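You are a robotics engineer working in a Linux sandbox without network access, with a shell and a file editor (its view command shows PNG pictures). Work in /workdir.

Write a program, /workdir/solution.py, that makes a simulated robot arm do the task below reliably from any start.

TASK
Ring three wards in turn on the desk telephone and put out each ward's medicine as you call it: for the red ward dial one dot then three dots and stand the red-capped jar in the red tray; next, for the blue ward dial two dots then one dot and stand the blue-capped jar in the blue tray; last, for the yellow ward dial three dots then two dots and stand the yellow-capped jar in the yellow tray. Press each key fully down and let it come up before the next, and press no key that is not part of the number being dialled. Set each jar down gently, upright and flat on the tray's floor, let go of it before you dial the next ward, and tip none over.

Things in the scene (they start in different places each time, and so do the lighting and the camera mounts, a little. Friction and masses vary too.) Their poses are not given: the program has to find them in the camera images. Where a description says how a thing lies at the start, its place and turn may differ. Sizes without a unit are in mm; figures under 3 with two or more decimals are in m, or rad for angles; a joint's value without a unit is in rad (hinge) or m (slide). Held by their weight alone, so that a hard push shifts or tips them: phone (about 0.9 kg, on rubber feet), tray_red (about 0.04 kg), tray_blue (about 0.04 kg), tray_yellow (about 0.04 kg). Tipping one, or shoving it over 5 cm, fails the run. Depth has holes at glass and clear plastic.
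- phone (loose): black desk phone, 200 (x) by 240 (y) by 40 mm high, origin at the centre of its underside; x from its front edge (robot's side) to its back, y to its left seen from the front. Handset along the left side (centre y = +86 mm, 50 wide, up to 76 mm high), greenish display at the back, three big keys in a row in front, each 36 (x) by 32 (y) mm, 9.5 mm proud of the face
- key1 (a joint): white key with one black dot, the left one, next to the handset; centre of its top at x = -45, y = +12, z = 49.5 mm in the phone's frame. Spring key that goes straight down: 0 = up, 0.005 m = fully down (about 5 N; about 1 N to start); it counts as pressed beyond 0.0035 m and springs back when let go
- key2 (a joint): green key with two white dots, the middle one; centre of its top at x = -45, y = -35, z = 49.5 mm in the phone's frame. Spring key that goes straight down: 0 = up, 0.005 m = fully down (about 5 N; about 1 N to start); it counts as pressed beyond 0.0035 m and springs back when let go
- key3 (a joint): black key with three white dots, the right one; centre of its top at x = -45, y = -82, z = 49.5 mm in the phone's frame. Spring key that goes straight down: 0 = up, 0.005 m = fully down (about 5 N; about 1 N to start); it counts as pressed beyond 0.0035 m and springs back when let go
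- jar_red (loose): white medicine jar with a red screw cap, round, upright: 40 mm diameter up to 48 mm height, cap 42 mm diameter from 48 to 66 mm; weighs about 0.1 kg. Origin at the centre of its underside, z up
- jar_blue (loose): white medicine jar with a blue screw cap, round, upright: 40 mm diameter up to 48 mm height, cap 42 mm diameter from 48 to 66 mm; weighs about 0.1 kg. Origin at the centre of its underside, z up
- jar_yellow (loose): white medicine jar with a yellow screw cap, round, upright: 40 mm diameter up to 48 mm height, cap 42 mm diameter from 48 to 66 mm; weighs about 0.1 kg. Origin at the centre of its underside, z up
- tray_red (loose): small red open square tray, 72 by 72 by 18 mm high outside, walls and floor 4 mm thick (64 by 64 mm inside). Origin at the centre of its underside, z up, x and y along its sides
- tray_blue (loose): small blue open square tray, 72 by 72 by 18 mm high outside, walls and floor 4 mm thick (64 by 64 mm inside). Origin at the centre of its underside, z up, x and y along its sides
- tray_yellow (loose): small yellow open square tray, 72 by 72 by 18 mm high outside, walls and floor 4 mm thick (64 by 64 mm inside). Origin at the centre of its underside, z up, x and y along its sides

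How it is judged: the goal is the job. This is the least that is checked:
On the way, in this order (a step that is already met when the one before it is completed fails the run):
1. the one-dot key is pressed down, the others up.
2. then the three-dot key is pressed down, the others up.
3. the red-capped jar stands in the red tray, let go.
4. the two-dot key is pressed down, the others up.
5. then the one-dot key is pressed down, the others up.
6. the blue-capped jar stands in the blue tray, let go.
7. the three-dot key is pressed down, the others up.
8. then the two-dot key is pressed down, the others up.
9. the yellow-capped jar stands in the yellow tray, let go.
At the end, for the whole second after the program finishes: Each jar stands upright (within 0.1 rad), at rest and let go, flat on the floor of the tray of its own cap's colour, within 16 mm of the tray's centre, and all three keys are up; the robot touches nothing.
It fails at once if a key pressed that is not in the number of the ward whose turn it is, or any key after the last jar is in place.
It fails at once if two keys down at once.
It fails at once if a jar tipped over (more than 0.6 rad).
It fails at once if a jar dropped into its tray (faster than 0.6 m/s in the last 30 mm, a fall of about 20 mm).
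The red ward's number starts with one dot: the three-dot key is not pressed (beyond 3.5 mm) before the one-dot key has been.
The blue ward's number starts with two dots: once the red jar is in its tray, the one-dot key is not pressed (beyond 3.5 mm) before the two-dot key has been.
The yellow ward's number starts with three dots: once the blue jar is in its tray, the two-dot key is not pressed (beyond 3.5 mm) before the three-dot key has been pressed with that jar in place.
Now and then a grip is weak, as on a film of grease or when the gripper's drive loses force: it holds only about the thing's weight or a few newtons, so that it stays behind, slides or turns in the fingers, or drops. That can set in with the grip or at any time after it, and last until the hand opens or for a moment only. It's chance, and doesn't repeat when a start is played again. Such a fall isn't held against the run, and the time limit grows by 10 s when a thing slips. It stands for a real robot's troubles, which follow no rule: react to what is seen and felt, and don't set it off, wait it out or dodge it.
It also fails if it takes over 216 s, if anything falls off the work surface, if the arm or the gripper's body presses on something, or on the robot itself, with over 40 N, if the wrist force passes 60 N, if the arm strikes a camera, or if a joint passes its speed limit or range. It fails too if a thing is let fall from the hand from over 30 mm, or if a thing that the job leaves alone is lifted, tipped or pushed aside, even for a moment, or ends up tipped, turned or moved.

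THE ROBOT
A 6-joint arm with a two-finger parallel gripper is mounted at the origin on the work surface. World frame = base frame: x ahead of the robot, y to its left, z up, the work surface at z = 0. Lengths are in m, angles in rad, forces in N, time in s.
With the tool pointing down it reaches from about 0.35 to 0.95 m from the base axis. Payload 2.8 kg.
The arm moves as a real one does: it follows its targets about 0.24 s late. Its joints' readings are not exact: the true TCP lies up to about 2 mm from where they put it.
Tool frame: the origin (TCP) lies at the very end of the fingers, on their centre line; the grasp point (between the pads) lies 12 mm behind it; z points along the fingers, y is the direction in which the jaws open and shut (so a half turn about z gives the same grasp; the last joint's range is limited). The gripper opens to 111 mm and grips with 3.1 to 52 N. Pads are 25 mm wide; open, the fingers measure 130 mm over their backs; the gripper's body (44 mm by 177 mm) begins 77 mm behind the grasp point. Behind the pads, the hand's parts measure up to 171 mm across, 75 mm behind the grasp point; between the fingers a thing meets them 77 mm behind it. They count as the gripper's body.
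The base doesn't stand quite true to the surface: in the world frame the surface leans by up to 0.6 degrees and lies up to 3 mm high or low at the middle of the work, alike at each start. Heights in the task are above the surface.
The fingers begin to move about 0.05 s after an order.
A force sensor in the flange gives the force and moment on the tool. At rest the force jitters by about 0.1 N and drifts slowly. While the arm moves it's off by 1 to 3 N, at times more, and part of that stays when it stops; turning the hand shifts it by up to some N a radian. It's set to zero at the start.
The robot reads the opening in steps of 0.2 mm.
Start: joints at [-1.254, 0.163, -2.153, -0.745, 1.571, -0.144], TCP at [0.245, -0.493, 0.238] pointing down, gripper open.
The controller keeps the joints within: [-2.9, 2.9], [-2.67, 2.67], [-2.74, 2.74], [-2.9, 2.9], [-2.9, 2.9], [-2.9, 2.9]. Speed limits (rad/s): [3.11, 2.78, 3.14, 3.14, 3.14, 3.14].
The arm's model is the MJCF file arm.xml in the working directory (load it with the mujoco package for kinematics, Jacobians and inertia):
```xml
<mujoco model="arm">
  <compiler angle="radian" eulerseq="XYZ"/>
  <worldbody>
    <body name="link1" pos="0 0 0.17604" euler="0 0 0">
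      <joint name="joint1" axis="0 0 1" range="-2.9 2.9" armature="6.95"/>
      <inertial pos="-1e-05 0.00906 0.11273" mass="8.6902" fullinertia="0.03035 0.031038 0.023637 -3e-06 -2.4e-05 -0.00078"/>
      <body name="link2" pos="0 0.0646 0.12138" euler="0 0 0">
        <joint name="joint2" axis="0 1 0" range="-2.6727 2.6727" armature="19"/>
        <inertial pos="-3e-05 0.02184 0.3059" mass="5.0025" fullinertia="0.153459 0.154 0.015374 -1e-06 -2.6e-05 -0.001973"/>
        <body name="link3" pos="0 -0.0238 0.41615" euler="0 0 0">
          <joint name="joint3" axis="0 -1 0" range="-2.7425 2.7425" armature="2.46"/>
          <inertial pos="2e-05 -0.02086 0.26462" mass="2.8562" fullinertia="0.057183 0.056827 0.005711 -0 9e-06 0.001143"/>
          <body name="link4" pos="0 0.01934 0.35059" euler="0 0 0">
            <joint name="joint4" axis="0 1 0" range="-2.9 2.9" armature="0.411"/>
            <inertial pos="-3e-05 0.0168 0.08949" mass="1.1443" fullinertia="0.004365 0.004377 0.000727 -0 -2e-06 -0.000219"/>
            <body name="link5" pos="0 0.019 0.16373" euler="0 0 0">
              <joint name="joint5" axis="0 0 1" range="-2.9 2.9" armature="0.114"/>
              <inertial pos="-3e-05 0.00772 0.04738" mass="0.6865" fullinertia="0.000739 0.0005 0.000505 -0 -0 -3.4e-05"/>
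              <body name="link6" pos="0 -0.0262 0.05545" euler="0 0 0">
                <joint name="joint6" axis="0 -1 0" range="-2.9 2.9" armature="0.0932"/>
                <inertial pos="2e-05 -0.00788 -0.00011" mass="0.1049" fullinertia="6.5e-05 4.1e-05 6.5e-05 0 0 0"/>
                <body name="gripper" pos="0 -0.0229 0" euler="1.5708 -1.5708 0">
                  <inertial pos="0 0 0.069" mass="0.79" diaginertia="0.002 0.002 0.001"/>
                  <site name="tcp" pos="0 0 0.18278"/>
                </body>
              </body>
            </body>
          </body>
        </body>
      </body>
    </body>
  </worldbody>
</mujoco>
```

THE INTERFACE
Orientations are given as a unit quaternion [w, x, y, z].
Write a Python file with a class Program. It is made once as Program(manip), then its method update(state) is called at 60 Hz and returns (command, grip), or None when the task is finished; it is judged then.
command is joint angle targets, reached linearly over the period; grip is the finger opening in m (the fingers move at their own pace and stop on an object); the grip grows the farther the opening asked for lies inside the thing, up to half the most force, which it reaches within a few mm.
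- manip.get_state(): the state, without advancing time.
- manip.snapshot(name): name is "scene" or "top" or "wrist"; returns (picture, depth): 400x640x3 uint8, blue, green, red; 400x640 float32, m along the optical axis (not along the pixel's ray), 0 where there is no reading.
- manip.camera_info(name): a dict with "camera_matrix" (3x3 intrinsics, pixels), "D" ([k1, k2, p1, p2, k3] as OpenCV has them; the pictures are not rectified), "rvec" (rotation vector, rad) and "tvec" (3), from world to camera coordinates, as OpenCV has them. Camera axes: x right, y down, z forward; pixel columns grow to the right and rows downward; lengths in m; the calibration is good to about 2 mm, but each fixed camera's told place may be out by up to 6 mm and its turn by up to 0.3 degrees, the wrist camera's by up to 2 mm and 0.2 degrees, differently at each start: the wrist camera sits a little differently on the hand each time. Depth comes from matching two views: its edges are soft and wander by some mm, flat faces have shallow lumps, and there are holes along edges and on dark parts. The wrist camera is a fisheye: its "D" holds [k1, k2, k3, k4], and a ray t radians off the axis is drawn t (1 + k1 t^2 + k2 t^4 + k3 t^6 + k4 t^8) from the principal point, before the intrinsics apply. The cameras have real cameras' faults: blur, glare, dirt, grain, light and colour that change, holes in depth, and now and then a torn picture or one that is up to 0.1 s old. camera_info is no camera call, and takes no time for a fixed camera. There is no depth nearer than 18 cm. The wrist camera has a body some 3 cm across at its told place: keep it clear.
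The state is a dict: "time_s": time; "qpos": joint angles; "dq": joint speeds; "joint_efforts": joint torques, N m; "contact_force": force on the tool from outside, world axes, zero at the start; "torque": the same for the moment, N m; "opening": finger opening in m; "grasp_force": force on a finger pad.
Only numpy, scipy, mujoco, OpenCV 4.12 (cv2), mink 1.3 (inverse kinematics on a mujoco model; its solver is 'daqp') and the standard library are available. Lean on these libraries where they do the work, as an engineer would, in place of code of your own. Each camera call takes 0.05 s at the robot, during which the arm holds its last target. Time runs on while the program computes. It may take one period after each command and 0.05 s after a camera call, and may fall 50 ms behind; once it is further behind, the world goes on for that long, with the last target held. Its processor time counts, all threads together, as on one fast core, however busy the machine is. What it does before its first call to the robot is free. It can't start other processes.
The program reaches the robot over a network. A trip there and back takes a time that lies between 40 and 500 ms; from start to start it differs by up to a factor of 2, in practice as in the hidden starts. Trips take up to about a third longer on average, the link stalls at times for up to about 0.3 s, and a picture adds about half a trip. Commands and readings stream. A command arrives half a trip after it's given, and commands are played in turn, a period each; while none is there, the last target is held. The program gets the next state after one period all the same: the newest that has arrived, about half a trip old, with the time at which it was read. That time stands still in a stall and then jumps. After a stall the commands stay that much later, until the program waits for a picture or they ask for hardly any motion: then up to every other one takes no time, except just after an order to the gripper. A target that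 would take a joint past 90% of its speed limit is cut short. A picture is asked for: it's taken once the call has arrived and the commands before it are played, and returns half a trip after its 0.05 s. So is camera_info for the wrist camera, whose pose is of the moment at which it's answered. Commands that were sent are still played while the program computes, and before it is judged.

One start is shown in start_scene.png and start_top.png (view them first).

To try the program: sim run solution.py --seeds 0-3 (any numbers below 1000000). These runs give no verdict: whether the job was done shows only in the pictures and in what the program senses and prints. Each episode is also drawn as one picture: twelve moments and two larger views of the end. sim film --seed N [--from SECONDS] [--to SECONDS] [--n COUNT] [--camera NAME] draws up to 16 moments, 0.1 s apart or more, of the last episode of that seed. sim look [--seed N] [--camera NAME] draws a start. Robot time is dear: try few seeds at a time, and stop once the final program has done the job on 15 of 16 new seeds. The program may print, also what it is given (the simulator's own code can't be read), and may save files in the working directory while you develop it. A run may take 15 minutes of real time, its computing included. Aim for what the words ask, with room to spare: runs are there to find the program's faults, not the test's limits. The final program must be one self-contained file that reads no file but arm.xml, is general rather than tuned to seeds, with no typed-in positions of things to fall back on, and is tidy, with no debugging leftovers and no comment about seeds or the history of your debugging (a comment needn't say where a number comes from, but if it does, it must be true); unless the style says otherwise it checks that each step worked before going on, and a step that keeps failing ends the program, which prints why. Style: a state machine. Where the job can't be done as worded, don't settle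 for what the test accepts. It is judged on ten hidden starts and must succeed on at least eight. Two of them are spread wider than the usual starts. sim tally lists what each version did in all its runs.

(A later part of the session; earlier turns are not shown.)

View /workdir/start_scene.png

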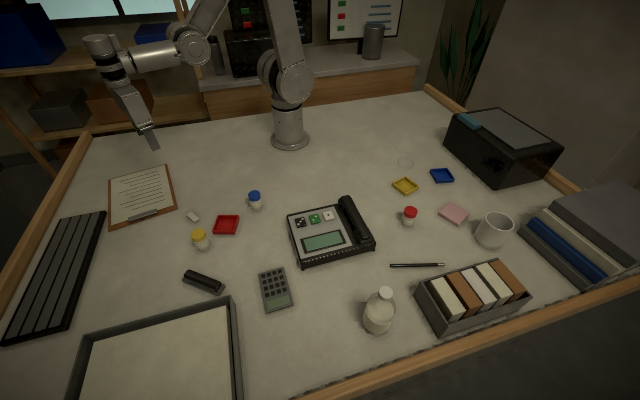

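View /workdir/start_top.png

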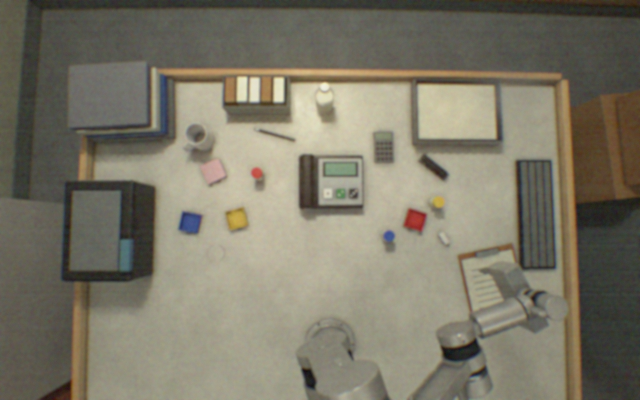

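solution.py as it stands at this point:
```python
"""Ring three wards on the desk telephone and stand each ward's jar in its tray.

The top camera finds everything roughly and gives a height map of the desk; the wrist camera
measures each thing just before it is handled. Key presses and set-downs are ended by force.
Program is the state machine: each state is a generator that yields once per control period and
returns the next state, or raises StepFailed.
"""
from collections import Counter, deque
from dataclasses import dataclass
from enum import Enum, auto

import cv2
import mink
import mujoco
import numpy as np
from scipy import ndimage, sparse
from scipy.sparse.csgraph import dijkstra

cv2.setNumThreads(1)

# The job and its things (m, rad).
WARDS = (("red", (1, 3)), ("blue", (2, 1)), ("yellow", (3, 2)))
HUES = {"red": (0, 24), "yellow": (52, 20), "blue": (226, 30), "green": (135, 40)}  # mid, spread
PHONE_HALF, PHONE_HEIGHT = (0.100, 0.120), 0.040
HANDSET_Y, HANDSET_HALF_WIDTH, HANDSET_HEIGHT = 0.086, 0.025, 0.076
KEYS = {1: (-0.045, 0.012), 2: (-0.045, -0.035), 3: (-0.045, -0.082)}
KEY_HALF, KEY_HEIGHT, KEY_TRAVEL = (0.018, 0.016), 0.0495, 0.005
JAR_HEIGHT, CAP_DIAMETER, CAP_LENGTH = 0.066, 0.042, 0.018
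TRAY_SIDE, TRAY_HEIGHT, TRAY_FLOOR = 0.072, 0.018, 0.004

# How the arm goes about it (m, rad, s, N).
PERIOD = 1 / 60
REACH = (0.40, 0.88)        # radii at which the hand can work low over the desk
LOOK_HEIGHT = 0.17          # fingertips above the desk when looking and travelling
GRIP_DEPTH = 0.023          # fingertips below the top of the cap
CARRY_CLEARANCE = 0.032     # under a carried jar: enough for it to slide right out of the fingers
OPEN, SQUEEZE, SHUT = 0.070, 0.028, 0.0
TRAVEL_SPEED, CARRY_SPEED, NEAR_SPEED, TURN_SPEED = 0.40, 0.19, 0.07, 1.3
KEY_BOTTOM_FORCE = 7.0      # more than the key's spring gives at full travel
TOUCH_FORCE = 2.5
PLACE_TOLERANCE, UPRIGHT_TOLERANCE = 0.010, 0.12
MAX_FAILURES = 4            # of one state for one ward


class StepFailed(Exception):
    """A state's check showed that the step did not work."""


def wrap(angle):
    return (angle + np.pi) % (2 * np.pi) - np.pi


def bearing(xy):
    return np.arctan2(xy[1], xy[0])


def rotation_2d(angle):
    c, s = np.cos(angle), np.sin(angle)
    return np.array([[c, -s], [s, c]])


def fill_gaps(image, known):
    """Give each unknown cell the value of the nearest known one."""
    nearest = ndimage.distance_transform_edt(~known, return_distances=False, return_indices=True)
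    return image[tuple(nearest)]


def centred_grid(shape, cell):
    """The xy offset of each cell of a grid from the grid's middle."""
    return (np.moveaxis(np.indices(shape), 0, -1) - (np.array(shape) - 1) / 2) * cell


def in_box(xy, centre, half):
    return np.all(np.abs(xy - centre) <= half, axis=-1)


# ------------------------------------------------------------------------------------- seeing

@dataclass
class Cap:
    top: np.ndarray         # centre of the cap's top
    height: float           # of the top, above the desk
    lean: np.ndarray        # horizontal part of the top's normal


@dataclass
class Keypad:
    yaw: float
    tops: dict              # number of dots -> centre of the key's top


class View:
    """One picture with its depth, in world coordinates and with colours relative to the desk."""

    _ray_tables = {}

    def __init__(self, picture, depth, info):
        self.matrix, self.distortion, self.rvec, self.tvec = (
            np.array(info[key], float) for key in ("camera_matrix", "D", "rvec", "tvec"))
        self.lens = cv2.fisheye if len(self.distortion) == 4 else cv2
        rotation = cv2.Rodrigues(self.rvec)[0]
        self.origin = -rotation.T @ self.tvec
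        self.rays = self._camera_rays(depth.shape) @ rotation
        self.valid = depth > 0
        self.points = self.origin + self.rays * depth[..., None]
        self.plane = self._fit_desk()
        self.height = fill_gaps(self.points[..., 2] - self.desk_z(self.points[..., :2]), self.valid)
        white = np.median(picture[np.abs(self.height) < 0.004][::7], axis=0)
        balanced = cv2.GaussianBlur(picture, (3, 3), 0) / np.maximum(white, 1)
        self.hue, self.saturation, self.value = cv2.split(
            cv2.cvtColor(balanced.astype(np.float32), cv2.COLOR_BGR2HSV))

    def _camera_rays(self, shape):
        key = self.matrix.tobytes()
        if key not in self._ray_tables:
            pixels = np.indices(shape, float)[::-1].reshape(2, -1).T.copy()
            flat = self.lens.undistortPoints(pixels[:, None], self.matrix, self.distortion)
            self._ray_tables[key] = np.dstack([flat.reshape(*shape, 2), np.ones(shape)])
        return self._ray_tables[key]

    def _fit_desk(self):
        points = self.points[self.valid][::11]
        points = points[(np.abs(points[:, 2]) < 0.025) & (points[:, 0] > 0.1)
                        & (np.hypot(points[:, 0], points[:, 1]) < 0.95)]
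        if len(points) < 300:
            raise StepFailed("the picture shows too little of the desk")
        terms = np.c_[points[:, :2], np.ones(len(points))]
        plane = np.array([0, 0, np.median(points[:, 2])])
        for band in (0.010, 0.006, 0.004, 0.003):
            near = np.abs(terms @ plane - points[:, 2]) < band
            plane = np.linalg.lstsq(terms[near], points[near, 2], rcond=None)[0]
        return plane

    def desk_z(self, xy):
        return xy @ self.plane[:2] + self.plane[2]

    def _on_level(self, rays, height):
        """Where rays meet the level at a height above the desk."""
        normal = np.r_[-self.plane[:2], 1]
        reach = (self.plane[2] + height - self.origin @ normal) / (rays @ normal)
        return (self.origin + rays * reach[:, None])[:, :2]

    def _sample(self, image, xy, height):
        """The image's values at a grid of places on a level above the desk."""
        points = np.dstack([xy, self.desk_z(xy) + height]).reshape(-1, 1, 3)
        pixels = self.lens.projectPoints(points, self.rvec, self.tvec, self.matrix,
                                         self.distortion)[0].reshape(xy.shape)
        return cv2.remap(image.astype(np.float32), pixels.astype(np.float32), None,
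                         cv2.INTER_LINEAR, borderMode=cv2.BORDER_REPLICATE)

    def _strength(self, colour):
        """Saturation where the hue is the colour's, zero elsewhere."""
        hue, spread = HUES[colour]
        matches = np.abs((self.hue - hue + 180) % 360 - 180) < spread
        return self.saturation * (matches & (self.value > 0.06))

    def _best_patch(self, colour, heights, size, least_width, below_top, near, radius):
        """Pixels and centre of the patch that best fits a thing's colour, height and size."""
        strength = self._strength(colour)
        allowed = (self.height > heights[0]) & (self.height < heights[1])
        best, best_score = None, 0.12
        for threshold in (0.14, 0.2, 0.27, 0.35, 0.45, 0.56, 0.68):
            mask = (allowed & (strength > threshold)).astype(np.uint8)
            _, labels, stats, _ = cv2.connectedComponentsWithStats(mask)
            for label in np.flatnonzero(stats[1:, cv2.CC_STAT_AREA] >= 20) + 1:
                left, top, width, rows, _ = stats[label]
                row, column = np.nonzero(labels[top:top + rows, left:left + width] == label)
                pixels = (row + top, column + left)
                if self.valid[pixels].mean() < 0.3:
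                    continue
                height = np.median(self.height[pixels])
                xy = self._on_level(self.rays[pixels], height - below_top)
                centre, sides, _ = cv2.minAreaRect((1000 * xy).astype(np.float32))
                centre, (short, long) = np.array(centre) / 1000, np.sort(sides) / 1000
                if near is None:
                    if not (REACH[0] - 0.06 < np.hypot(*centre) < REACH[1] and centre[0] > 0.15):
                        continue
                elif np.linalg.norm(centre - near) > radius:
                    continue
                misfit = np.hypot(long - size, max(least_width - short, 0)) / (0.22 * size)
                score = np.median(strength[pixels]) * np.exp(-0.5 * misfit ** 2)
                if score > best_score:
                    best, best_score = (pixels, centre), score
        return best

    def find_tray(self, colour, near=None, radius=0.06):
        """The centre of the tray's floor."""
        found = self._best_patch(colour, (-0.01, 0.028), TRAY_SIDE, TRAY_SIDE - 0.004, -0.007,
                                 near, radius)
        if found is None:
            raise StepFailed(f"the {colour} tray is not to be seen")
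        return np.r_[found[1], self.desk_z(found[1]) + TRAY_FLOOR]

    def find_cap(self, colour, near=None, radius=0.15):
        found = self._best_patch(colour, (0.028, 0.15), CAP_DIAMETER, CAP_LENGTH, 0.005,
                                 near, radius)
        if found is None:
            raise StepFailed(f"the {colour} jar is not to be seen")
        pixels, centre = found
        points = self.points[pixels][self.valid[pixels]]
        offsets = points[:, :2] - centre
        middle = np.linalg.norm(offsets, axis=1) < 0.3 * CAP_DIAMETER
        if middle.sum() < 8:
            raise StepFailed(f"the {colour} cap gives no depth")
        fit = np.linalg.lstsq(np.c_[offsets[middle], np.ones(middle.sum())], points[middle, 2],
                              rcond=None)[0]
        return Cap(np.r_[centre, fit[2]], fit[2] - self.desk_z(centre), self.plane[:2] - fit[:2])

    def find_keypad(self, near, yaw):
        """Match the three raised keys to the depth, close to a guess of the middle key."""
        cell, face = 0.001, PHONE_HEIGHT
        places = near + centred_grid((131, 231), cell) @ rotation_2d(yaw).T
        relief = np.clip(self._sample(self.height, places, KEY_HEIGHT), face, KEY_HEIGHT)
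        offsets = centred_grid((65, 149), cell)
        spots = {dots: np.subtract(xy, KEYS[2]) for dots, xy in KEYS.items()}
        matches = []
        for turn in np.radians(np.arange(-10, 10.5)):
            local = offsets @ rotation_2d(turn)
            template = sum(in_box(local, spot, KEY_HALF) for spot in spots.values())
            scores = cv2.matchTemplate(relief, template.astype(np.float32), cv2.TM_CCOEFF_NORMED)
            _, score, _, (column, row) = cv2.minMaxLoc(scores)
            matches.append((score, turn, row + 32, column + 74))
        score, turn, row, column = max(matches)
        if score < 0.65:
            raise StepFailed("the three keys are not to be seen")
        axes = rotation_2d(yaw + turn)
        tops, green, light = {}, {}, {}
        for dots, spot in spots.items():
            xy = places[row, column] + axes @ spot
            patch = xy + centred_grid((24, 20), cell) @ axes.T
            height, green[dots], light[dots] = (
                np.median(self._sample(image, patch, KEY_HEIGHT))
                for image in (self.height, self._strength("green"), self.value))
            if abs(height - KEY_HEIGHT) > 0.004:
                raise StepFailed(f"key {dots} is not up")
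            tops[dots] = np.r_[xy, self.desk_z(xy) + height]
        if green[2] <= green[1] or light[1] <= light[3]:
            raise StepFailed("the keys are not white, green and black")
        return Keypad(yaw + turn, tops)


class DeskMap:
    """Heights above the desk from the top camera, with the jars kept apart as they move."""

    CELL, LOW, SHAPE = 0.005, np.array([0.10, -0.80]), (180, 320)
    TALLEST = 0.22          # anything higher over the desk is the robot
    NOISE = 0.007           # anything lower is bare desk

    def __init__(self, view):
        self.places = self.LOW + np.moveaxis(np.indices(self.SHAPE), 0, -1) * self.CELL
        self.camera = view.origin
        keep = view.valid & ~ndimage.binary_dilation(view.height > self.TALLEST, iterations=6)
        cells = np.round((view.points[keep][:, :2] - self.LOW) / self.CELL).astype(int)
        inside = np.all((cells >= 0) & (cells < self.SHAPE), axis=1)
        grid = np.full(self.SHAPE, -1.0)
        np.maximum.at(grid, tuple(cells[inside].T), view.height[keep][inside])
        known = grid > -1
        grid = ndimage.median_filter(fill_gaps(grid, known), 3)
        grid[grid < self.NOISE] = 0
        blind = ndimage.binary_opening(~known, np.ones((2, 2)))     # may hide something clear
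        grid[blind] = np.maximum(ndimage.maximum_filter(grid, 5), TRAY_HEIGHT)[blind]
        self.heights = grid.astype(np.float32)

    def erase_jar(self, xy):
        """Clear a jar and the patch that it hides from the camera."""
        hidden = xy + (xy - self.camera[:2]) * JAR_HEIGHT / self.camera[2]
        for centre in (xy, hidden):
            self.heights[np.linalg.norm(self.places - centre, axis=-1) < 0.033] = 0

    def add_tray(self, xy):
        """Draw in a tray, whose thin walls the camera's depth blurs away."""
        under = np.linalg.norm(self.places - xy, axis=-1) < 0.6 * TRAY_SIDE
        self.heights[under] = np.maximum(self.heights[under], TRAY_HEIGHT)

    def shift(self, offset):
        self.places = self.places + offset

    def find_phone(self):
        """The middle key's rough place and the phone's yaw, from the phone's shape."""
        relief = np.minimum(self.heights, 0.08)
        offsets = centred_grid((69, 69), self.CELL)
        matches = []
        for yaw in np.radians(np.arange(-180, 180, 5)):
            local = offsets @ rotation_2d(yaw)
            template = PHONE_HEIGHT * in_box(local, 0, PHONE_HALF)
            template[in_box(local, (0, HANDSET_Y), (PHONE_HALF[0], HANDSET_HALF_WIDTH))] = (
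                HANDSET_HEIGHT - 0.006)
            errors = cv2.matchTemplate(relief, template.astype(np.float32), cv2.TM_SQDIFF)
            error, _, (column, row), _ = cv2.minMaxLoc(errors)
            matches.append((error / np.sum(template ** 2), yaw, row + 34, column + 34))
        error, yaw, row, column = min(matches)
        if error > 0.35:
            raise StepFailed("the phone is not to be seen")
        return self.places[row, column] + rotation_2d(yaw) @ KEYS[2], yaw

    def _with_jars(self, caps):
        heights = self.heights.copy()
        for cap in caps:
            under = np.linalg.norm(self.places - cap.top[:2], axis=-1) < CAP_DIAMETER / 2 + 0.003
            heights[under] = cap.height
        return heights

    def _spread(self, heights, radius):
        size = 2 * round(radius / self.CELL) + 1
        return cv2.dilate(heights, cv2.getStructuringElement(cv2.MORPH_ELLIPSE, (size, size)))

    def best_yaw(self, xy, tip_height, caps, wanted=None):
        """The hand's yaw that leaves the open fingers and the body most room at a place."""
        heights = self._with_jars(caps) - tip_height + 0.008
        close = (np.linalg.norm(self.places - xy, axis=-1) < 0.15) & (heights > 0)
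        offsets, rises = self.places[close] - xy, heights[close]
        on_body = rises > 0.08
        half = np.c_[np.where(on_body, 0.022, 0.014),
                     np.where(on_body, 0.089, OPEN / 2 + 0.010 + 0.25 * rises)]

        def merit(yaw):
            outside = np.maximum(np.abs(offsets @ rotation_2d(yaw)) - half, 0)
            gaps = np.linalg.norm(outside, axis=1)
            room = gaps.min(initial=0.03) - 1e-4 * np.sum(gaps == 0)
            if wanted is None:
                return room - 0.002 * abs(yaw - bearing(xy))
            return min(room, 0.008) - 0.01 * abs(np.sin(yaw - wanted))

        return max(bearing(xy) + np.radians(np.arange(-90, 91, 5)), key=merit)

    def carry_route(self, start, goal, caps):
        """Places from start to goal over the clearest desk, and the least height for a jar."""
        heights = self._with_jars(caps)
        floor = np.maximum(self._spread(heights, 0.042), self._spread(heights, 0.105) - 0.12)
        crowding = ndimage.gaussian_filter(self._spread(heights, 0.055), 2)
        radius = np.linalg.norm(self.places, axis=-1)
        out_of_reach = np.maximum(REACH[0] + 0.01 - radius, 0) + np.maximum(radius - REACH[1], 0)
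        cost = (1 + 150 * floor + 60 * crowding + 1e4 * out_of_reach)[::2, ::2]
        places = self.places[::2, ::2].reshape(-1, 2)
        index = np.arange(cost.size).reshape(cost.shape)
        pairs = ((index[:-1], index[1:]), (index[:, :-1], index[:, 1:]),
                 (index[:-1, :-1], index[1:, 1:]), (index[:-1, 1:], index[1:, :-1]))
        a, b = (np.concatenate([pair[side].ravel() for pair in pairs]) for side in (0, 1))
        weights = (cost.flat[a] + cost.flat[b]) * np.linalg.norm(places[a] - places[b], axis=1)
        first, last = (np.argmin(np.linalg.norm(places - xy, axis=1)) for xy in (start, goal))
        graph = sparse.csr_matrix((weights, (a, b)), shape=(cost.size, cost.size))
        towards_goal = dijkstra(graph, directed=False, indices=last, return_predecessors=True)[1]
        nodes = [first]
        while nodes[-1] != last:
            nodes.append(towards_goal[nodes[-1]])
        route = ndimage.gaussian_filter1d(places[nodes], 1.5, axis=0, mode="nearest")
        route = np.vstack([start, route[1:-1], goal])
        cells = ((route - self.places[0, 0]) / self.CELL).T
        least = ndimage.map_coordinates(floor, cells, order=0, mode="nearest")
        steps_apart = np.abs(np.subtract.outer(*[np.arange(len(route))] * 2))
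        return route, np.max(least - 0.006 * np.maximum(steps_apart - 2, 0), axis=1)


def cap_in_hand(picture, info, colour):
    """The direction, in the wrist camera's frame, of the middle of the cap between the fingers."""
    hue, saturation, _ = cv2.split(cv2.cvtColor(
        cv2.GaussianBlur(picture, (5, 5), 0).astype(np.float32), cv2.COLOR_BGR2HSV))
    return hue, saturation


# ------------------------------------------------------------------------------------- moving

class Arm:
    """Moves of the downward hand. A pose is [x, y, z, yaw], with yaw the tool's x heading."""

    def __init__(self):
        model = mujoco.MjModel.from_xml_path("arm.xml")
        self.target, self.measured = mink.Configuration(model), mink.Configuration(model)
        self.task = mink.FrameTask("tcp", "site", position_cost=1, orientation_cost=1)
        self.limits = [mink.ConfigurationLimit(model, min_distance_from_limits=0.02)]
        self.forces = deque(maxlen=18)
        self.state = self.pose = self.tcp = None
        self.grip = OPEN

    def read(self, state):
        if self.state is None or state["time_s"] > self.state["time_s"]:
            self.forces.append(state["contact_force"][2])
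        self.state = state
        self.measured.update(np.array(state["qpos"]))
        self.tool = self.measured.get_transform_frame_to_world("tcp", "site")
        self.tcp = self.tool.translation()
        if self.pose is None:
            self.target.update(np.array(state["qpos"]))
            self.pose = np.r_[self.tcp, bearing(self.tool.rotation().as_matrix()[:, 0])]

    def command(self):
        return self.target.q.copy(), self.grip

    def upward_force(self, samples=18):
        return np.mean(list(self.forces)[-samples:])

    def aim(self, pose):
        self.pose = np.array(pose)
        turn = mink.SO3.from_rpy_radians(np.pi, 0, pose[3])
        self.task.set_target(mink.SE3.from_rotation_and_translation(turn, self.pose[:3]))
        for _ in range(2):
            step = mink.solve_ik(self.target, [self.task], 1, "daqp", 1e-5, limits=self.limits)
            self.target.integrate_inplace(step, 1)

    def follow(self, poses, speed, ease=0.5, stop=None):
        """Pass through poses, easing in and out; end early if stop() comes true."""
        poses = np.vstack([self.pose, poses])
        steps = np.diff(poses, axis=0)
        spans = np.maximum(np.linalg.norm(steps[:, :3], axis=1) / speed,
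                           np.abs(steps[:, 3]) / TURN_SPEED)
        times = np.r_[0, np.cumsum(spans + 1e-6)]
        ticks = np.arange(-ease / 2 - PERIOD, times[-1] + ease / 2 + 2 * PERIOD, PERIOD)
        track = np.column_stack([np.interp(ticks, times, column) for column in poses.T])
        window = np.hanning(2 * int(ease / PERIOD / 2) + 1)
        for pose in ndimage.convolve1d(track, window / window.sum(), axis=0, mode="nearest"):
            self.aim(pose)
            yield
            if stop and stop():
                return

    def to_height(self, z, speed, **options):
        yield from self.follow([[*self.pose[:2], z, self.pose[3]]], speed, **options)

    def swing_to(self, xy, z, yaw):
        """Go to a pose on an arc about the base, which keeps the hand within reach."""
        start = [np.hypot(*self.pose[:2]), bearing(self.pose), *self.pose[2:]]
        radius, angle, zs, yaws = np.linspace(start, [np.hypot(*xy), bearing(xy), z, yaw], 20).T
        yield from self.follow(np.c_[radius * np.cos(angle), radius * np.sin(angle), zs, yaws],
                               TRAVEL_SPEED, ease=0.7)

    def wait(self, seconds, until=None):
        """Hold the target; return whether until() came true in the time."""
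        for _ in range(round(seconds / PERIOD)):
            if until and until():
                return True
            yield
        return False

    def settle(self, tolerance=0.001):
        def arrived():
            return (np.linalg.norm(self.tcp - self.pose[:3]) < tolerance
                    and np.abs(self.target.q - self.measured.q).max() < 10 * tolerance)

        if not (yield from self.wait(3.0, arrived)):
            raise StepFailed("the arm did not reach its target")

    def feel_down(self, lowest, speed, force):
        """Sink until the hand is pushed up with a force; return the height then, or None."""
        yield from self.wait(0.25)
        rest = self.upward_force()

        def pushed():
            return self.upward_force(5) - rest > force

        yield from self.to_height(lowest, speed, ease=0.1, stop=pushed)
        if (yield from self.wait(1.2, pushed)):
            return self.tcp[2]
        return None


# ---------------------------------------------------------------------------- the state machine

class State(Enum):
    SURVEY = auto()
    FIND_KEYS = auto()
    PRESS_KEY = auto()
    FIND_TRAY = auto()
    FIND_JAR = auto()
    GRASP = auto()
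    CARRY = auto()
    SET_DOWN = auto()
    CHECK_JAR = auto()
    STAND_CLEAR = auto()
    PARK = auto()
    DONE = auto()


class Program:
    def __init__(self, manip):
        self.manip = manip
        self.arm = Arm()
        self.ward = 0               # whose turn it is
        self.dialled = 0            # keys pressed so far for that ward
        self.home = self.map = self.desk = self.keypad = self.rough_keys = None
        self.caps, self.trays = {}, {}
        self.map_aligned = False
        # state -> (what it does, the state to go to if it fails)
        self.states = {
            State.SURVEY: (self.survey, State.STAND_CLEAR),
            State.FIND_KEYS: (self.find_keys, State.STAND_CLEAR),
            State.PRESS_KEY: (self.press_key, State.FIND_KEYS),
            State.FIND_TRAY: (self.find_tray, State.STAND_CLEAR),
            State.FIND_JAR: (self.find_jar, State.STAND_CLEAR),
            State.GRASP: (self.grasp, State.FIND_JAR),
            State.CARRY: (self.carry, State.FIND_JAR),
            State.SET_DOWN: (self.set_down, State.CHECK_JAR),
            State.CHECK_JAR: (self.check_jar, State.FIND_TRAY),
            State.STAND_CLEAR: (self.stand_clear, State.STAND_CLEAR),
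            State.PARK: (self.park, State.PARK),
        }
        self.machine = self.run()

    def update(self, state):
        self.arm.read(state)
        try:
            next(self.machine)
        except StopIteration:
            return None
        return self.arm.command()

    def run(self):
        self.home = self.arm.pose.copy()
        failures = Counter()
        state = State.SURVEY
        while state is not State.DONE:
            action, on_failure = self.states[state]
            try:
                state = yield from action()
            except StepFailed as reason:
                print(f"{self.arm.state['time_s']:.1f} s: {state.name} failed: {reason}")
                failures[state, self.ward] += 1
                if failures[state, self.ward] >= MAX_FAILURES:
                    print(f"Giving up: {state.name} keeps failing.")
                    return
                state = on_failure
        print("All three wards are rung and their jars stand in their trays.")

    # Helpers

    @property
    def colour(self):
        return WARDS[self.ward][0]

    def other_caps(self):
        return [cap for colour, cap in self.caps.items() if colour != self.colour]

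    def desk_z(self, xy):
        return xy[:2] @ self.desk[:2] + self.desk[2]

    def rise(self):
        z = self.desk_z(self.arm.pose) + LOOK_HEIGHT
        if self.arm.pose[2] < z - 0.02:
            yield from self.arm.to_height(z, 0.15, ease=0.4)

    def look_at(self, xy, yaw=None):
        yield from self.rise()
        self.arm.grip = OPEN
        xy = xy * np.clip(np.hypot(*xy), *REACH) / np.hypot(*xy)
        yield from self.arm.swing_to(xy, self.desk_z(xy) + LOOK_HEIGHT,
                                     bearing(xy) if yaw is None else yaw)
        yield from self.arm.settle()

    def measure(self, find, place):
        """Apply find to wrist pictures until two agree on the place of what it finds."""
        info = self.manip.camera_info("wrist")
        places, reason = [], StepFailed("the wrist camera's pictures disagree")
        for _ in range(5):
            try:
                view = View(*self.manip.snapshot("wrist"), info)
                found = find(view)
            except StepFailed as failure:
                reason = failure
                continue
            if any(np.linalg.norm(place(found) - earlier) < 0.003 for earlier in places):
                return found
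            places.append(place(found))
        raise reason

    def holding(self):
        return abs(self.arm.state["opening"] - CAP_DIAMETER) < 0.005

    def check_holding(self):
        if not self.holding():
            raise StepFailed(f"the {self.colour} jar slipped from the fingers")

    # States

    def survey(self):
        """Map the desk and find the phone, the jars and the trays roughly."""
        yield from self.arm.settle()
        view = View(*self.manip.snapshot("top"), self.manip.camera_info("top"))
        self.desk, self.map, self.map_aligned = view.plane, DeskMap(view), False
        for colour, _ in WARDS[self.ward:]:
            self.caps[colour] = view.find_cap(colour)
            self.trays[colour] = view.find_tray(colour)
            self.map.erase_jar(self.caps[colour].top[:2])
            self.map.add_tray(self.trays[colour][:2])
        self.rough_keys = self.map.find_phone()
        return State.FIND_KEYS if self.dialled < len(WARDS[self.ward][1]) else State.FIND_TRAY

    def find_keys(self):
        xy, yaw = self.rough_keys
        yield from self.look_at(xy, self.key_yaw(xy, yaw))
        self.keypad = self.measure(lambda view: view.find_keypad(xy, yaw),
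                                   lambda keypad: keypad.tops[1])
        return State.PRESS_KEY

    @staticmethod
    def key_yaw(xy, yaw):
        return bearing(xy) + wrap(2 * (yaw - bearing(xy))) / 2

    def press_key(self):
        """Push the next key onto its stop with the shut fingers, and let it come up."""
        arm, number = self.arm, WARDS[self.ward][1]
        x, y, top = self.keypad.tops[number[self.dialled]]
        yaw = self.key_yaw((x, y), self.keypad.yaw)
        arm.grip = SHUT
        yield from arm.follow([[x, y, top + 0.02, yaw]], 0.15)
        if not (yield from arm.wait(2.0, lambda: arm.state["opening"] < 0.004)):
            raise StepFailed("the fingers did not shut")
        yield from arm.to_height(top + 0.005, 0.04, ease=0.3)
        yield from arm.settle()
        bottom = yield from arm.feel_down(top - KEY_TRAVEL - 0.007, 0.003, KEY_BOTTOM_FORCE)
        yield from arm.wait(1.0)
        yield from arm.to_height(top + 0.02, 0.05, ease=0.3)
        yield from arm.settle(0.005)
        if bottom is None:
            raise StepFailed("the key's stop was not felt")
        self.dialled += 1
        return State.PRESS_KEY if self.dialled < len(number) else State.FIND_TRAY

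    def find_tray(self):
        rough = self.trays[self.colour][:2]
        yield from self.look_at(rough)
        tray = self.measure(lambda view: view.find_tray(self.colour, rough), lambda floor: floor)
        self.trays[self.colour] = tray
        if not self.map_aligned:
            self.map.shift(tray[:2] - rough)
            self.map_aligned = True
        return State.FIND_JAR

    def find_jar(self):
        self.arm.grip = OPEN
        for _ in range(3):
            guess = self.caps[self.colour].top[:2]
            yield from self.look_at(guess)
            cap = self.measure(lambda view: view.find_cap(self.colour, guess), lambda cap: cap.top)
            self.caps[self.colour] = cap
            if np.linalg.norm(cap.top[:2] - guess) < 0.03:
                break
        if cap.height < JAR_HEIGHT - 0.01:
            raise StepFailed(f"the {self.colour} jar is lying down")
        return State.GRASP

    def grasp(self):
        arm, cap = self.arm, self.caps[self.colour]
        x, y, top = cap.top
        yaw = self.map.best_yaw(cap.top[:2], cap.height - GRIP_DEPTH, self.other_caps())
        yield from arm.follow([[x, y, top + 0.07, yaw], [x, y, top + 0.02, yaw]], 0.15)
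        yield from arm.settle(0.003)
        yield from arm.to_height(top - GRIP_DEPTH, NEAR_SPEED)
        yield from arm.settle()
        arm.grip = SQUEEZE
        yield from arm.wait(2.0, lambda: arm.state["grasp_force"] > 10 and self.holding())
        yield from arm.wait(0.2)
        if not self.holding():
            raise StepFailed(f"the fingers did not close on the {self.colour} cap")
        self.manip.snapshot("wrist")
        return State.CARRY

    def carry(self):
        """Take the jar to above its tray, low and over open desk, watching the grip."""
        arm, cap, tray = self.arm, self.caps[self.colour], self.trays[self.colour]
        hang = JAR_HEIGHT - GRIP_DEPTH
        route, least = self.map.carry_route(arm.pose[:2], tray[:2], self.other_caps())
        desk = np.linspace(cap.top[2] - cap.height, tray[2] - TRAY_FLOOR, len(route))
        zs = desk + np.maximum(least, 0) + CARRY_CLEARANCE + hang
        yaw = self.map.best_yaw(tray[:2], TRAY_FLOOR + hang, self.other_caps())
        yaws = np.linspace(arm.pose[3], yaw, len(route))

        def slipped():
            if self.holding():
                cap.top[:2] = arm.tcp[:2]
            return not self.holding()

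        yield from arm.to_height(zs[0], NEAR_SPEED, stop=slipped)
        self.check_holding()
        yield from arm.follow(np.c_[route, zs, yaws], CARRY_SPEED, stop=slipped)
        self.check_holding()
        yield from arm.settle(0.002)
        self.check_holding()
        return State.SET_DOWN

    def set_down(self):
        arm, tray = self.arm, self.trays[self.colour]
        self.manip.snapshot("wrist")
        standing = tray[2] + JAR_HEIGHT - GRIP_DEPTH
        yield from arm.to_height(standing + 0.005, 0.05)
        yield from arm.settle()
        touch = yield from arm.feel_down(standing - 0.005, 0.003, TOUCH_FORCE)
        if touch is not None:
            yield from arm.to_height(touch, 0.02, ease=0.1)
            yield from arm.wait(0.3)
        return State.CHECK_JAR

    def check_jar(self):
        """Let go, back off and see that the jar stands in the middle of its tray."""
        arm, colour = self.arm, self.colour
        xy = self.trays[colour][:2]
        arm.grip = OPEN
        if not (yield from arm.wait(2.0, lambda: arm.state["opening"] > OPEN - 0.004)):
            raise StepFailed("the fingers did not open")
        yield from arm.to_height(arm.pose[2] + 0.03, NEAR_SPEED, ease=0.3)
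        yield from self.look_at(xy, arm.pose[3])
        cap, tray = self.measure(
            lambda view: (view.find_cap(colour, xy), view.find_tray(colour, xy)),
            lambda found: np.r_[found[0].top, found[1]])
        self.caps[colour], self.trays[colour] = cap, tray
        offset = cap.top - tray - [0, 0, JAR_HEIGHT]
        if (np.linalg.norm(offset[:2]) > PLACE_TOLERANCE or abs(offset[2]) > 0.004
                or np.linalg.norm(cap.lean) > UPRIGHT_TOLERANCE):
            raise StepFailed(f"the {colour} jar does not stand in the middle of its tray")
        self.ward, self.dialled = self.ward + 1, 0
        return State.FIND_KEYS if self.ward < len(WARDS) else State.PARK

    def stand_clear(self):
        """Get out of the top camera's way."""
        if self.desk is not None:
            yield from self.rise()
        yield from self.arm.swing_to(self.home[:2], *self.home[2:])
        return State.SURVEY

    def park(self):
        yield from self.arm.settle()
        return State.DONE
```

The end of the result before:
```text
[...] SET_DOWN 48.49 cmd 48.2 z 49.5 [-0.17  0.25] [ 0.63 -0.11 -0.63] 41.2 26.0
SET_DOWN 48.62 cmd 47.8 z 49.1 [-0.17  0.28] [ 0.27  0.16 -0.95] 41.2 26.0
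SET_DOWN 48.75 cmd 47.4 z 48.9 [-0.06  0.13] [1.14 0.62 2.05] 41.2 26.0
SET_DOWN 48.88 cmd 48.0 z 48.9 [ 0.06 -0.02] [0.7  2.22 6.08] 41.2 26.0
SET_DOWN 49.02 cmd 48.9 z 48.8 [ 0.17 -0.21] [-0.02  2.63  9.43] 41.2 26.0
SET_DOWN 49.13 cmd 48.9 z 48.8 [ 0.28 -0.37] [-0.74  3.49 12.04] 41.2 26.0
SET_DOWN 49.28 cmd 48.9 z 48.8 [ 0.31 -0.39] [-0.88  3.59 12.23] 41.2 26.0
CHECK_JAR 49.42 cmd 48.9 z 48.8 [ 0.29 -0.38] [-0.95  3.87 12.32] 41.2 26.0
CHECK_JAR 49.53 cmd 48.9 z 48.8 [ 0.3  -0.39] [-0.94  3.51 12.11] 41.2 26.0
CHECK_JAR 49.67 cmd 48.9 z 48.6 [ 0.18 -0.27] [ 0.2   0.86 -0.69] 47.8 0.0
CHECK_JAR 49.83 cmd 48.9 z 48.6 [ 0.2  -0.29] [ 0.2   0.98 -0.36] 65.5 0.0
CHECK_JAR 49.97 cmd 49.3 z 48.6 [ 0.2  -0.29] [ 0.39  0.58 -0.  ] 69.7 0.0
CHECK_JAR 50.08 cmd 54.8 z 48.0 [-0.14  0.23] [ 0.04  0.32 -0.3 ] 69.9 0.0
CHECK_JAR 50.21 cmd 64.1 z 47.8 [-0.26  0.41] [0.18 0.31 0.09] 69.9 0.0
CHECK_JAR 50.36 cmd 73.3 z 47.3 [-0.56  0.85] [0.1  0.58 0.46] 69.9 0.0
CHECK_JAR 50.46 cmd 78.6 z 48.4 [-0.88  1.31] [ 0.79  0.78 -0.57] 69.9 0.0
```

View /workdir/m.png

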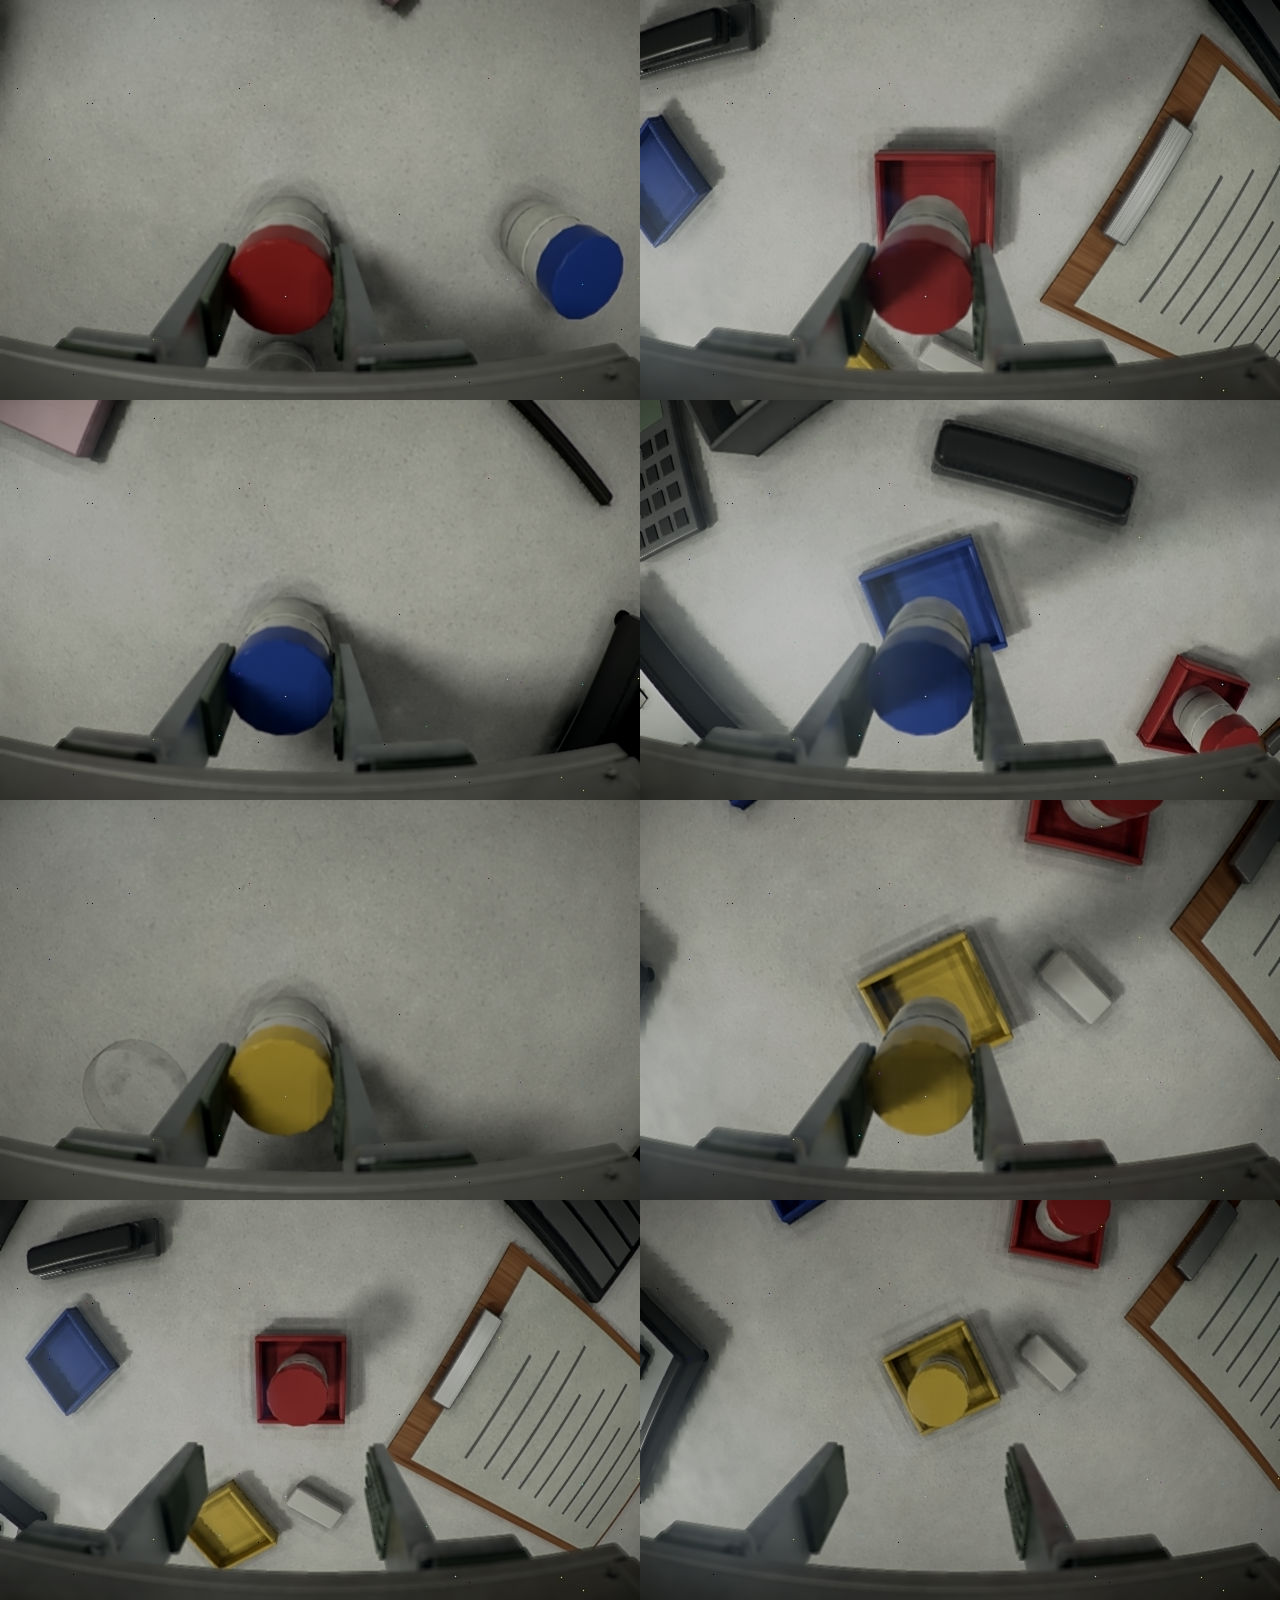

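```bash
cd /workdir; cat > ed.py <<'E'
s=open('solution.py').read()
def rep(a,b):
    global s
    assert s.count(a)==1,a
    s=s.replace(a,b)
def span(a,b,new):
    global s
    i=s.index(a);j=s.index(b,i) if b else len(s)
    s=s[:i]+new+s[j:]
def save(): open('solution.py','w').write(s);open('dev.py','w').write(s+open('tail.py').read())
E
python3 - <<'E'
from ed import *
span('def cap_in_hand','# ----------','''def held_cap_edge(picture, colour):
    """The wrist picture's row at which a held cap ends, against the desk behind it."""
    strip = picture[230:360, 266:296].astype(np.float32)
    white = np.percentile(picture[::4, ::4].reshape(-1, 3), 70, axis=0)
    balanced = np.median(strip, axis=1, keepdims=True) / np.maximum(white, 1)
    strength = colour_strength(cv2.cvtColor(balanced.astype(np.float32), cv2.COLOR_BGR2HSV), colour)
    runs, count = ndimage.label(strength[:, 0] > 0.5 * np.percentile(strength, 80))
    return np.flatnonzero(runs == 1 + np.argmax(np.bincount(runs)[1:]))[-1] if count else np.nan


''')
rep('''# ------------------------------------------------------------------------------------- seeing
''','''# ------------------------------------------------------------------------------------- seeing

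def colour_strength(hsv, colour):
    """Saturation where the hue is the colour's, zero elsewhere."""
    hue, spread = HUES[colour]
    matches = np.abs((hsv[..., 0] - hue + 180) % 360 - 180) < spread
    return hsv[..., 1] * (matches & (hsv[..., 2] > 0.06))

''')
span('    def _strength','    def _best_patch','')
rep('''        self.hue, self.saturation, self.value = cv2.split(
            cv2.cvtColor(balanced.astype(np.float32), cv2.COLOR_BGR2HSV))
''','''        self.hsv = cv2.cvtColor(balanced.astype(np.float32), cv2.COLOR_BGR2HSV)
''')
rep('self._strength(colour)','colour_strength(self.hsv, colour)')
rep('(self.height, self._strength("green"), self.value))','(self.height, colour_strength(self.hsv, "green"), self.hsv[..., 2]))')
rep('TURN_SPEED = 0.40, 0.19, 0.07, 1.3','TURN_SPEED = 0.55, 0.19, 0.07, 1.3')
rep('KEY_BOTTOM_FORCE = 7.0 ','KEY_BOTTOM_FORCE = 8.0 ')
span('    def feel_down','# ------','''    def feel_down(self, start, lowest, speed, force):
        """Sink to start, then creep on until pushed up with a force: that height, or None."""
        yield from self.wait(0.25)
        rest = self.upward_force()

        def pushed():
            return self.upward_force(5) - rest > force

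        yield from self.to_height(start, 0.02, ease=0.3, stop=pushed)
        if not pushed():
            yield from self.to_height(lowest, speed, ease=0.1, stop=pushed)
        if (yield from self.wait(1.2, pushed)):
            return self.tcp[2]
        return None


''')
span('        yield from arm.follow([[x, y, top + 0.02, yaw]], 0.15)','        self.dialled += 1','''        yield from arm.follow([[x, y, top + 0.02, yaw]], 0.2)
        if not (yield from arm.wait(2.0, lambda: arm.state["opening"] < 0.004)):
            raise StepFailed("the fingers did not shut")
        yield from arm.to_height(top + 0.007, 0.04, ease=0.3)
        yield from arm.settle()
        expected = top - KEY_TRAVEL + self.key_error
        stop = yield from arm.feel_down(expected + self.key_doubt, expected - 0.006, 0.0013,
                                        KEY_BOTTOM_FORCE)
        yield from arm.to_height(top + 0.02, 0.05, ease=0.3)
        if not (yield from arm.wait(2.0, lambda: arm.tcp[2] > top + 0.008)):
            raise StepFailed("the fingers did not lift off the key")
        if stop is None or stop > top + 0.001:
            raise StepFailed("the key's stop was not felt where it should be")
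        self.key_error, self.key_doubt = stop - (top - KEY_TRAVEL), 0.0015
''')
rep('''        self.map_aligned = False
        # state''','''        self.map_aligned = False
        self.key_error, self.key_doubt = 0.0, 0.0045    # of a key's seen height, until one is felt
        self.cap_edge = None        # where the wrist camera saw the cap just after the grasp
        # state''')
rep('(self.check_jar, State.FIND_TRAY)','(self.check_jar, State.FIND_JAR)')
rep('''is lying down")
''','''is lying down")
        tray = self.trays[self.colour][:2]
        if np.linalg.norm(cap.top[:2] - tray) < TRAY_SIDE:      # a fallen jar may have moved it
            self.trays[self.colour] = self.measure(
                lambda view: view.find_tray(self.colour, tray), lambda floor: floor)
''')
rep('''        yaw = self.map.best_yaw(cap.top[:2], cap.height - GRIP_DEPTH, self.other_caps())
''','''        # Jaws that shut along a leaning jar's lean set it straight.
        leaning = np.linalg.norm(cap.lean) > UPRIGHT_TOLERANCE
        yaw = self.map.best_yaw(cap.top[:2], cap.height - GRIP_DEPTH, self.other_caps(),
                                bearing(cap.lean) + np.pi / 2 if leaning else None)
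''')
rep('''        self.manip.snapshot("wrist")
        return State.CARRY''','''        self.cap_edge = held_cap_edge(self.manip.snapshot("wrist")[0], self.colour)
        return State.CARRY''')
span('    def set_down','    def check_jar','''    def set_down(self):
        """Lower the jar until the tray's floor takes its weight."""
        arm, tray = self.arm, self.trays[self.colour]
        standing = tray[2] + JAR_HEIGHT - GRIP_DEPTH
        yield from arm.to_height(standing + GRIP_DEPTH + 0.003, NEAR_SPEED, ease=0.3)
        edge = held_cap_edge(self.manip.snapshot("wrist")[0], self.colour)
        self.check_holding()
        if abs(edge - self.cap_edge) <= 3:
            yield from arm.to_height(standing + 0.006, 0.04, ease=0.3)
            start, speed = standing + 0.002, 0.002
        else:
            print(f"The {self.colour} jar has slid in the fingers: feeling all the way down.")
            start, speed = arm.pose[2], 0.003
        yield from arm.settle()
        self.check_holding()
        touch = yield from arm.feel_down(start, standing - 0.006, speed, TOUCH_FORCE)
        if touch is None:
            raise StepFailed("the tray's floor was not felt")
        yield from arm.to_height(touch + 0.0003, 0.02, ease=0.1)
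        return State.CHECK_JAR

''')
save()
E
cat > st.py <<'E'
import pickle,sys,numpy as np,glob,os,itertools
from solution import held_cap_edge,WARDS
np.set_printoptions(precision=1,suppress=True,linewidth=170)
fs=sorted(glob.glob('runs/*.pkl'),key=os.path.getmtime)[-int(sys.argv[1]):]
for f in fs:
    log,shots=pickle.load(open(f,'rb'));print(f,'edges',[held_cap_edge(s[3],WARDS[s[1]][0]).item() for s in shots if s[0] in('GRASP','SET_DOWN')])
    o=[]
    for (c,w),g in itertools.groupby(log,key=lambda l:l[:2]):
        g=list(g);F=np.array([l[2]['contact_force'] for l in g]);t=g[-1][2]['time_s']-g[0][2]['time_s']
        if c in('PRESS_KEY','SET_DOWN'):
            z=np.array([l[4][2] for l in g]);o.append('%s %.1fs F%.0f z%.1f'%(c[0],t,F[:,2].max()-F[0,2],z.min()*1e3))
        if c=='CARRY':
            gf=[l[2]['grasp_force'] for l in g];o.append('C gf%.0f'%min(gf))
    print('  ',' | '.join(o))
E
python3 st.py 1; sim run dev.py --seeds 3-6;python3 st.py 4
```

```text
runs/218694_392.pkl edges [104, 103, 103, 104, 104, 103]
   P 18.9s F31 z46.5 | C gf26 | S 5.8s F13 z48.8 | P 18.1s F24 z46.9 | C gf26 | S 5.5s F13 z48.5 | P 18.5s F27 z46.5 | C gf26 | S 5.4s F19 z49.3
seed 3: stopped at 133.73 s: the program stopped with an error, or used up its computing time (133.73 s, 0.43 s of it while the program computed)
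  peaks (forces smoothed over 0.04 s; joint_speed as a share of its limit): {'wrist_N': 19.57, 'joint_speed': 0.39}
  printed:
    Traceback (most recent call last):
      File "/workdir/dev.py", line 783, in update
        pickle.dump((s.log, s.shots), open(f'/workdir/runs/{n}.pkl', 'wb'))
        ~~~~~~~~~~~^^^^^^^^^^^^^^^^^^^^^^^^^^^^^^^^^^^^^^^^^^^^^^^^^^^^^^^^
    OSError: [Errno 27] File too large
    red offset [-0.2845 -0.4689 -0.1173] lean [0.0019 0.0039]
    67.7 s: CARRY failed: the blue jar slipped from the fingers
    blue offset [ 1.1724 -0.4986 -0.1672] lean [-0.0109 -0.0122]
    114.4 s: CARRY failed: the yellow jar slipped from the fingers
    yellow offset [ 3.5449 -2.3662 -0.1409] lean [-0.0154  0.0032]
    All three wards are rung and their jars stand in their trays.
    SURVEY@0 FIND_KEYS@0 PRESS_KEY@3 PRESS_KEY@13 FIND_TRAY@19 FIND_JAR@22 GRASP@25 CARRY@30 SET_DOWN@33 CHECK_JAR@38 FIND_KEYS@41 PRESS_KEY@44 PRESS_KEY@50 FIND_TRAY@56 FIND_JAR@59 GRASP@62 CARRY@66 FIND_JAR@68 GRASP@70 CARRY@74 SET_DOWN@80 CHECK_JAR@85 FIND_KEYS@88 PRESS_KEY@91 PRESS_KEY@98 FIND_TRAY@103 FIND_JAR@106 GRASP@108 CARRY@113 FIND_JAR@114 GRASP@116 CARRY@121 SET_DOWN@124 CHECK_JAR@130 PARK@133 
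    saved 218985_318
seed 4: ran (117.62 s, 0.54 s of it while the program computed)
  peaks (forces smoothed over 0.04 s; joint_speed as a share of its limit): {'wrist_N': 16.32, 'joint_speed': 0.31}
  printed:
    red offset [0.1051 1.3442 0.0478] lean [ 0.0083 -0.0094]
    blue offset [ 2.985   0.4213 -0.1182] lean [-0.0022 -0.0088]
    yellow offset [ 0.8377 -0.3617 -0.0164] lean [ 0.0154 -0.0114]
    All three wards are rung and their jars stand in their trays.
    SURVEY@0 FIND_KEYS@0 PRESS_KEY@3 PRESS_KEY@11 FIND_TRAY@17 FIND_JAR@20 GRASP@22 CARRY@27 SET_DOWN@30 CHECK_JAR@35 FIND_KEYS@38 PRESS_KEY@41 PRESS_KEY@48 FIND_TRAY@54 FIND_JAR@57 GRASP@59 CARRY@64 SET_DOWN@67 CHECK_JAR@72 FIND_KEYS@75 PRESS_KEY@78 PRESS_KEY@85 FIND_TRAY@90 FIND_JAR@93 GRASP@97 CARRY@101 SET_DOWN@107 CHECK_JAR@112 PARK@115 
    saved 218941_993
seed 5: ran (155.14 s, 0.62 s of it while the program computed)
  peaks (forces smoothed over 0.04 s; joint_speed as a share of its limit): {'wrist_N': 21.2, 'joint_speed': 0.34}
  printed:
    red offset [ 0.1882 -1.0992 -0.3265] lean [ 0.005  -0.0025]
    The blue jar has slid in the fingers: feeling all the way down.
    blue offset [ 1.4524  0.2803 -0.4334] lean [0.0067 0.0001]
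    The yellow jar has slid in the fingers: feeling all the way down.
    yellow offset [ 0.9929 -0.5148 -0.2462] lean [-0.0035  0.0122]
    All three wards are rung and their jars stand in their trays.
    SURVEY@0 FIND_KEYS@0 PRESS_KEY@3 PRESS_KEY@13 FIND_TRAY@19 FIND_JAR@23 GRASP@27 CARRY@32 SET_DOWN@39 CHECK_JAR@45 FIND_KEYS@48 PRESS_KEY@51 PRESS_KEY@59 FIND_TRAY@65 FIND_JAR@68 GRASP@73 CARRY@78 SET_DOWN@85 CHECK_JAR@97 FIND_KEYS@101 PRESS_KEY@104 PRESS_KEY@112 FIND_TRAY@118 FIND_JAR@121 GRASP@125 CARRY@130 SET_DOWN@137 CHECK_JAR@149 PARK@152 
    saved 218982_937
seed 6: ran (147.51 s, 0.46 s of it while the program computed)
  peaks (forces smoothed over 0.04 s; joint_speed as a share of its limit): {'wrist_N': 19.76, 'joint_speed': 0.35}
  printed:
    red offset [-0.1006  3.5859 -0.9618] lean [ 0.0018 -0.0083]
    79.0 s: CARRY failed: the blue jar slipped from the fingers
    blue offset [ 1.5116  3.6074 -0.979 ] lean [-0.015  -0.0001]
    yellow offset [-3.5867  5.6038 -0.3577] lean [ 0.0064 -0.0083]
    All three wards are rung and their jars stand in their trays.
    SURVEY@0 FIND_KEYS@0 PRESS_KEY@3 PRESS_KEY@15 FIND_TRAY@21 FIND_JAR@24 GRASP@28 CARRY@33 SET_DOWN@41 CHECK_JAR@46 FIND_KEYS@50 PRESS_KEY@53 PRESS_KEY@59 FIND_TRAY@65 FIND_JAR@69 GRASP@73 CARRY@78 FIND_JAR@79 GRASP@81 CARRY@85 SET_DOWN@94 CHECK_JAR@99 FIND_KEYS@102 PRESS_KEY@106 PRESS_KEY@113 FIND_TRAY@119 FIND_JAR@122 GRASP@125 CARRY@130 SET_DOWN@137 CHECK_JAR@142 PARK@145 
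    saved 218984_661
seed 3 drawn, picture: /workdir/pics/film_20_3.png
seed 4 drawn, picture: /workdir/pics/film_20_4.png
seed 5 drawn, picture: /workdir/pics/film_20_5.png
seed 6 drawn, picture: /workdir/pics/film_20_6.png
4 run
runs/218941_993.pkl edges [103, 102, 102, 102, 103, 102]
   P 13.5s F15 z47.1 | C gf26 | S 4.9s F9 z48.4 | P 12.6s F15 z47.2 | C gf26 | S 4.9s F9 z46.5 | P 12.0s F15 z47.1 | C gf26 | S 5.0s F8 z49.1
runs/218982_937.pkl edges [103, 103, 102, 53, 75, 102]
   P 15.9s F18 z47.3 | C gf26 | S 5.5s F9 z48.0 | P 13.3s F18 z47.4 | C gf26 | S 11.8s F9 z51.4 | P 13.5s F20 z47.3 | C gf26 | S 12.1s F11 z48.8
runs/218984_661.pkl edges [100, 100, 97, 99, 98, 98, 99]
   P 18.1s F17 z47.4 | C gf26 | S 5.4s F11 z52.3 | P 12.6s F18 z47.5 | C gf5 | C gf26 | S 5.4s F8 z51.2 | P 13.0s F17 z47.3 | C gf26 | S 5.0s F5 z53.7
Traceback (most recent call last):
  File "/workdir/st.py", line 6, in <module>
    log,shots=pickle.load(open(f,'rb'));print(f,'edges',[held_cap_edge(s[3],WARDS[s[1]][0]).item() for s in shots if s[0] in('GRASP','SET_DOWN')])
              ~~~~~~~~~~~^^^^^^^^^^^^^^
_pickle.UnpicklingError: pickle data was truncated
```

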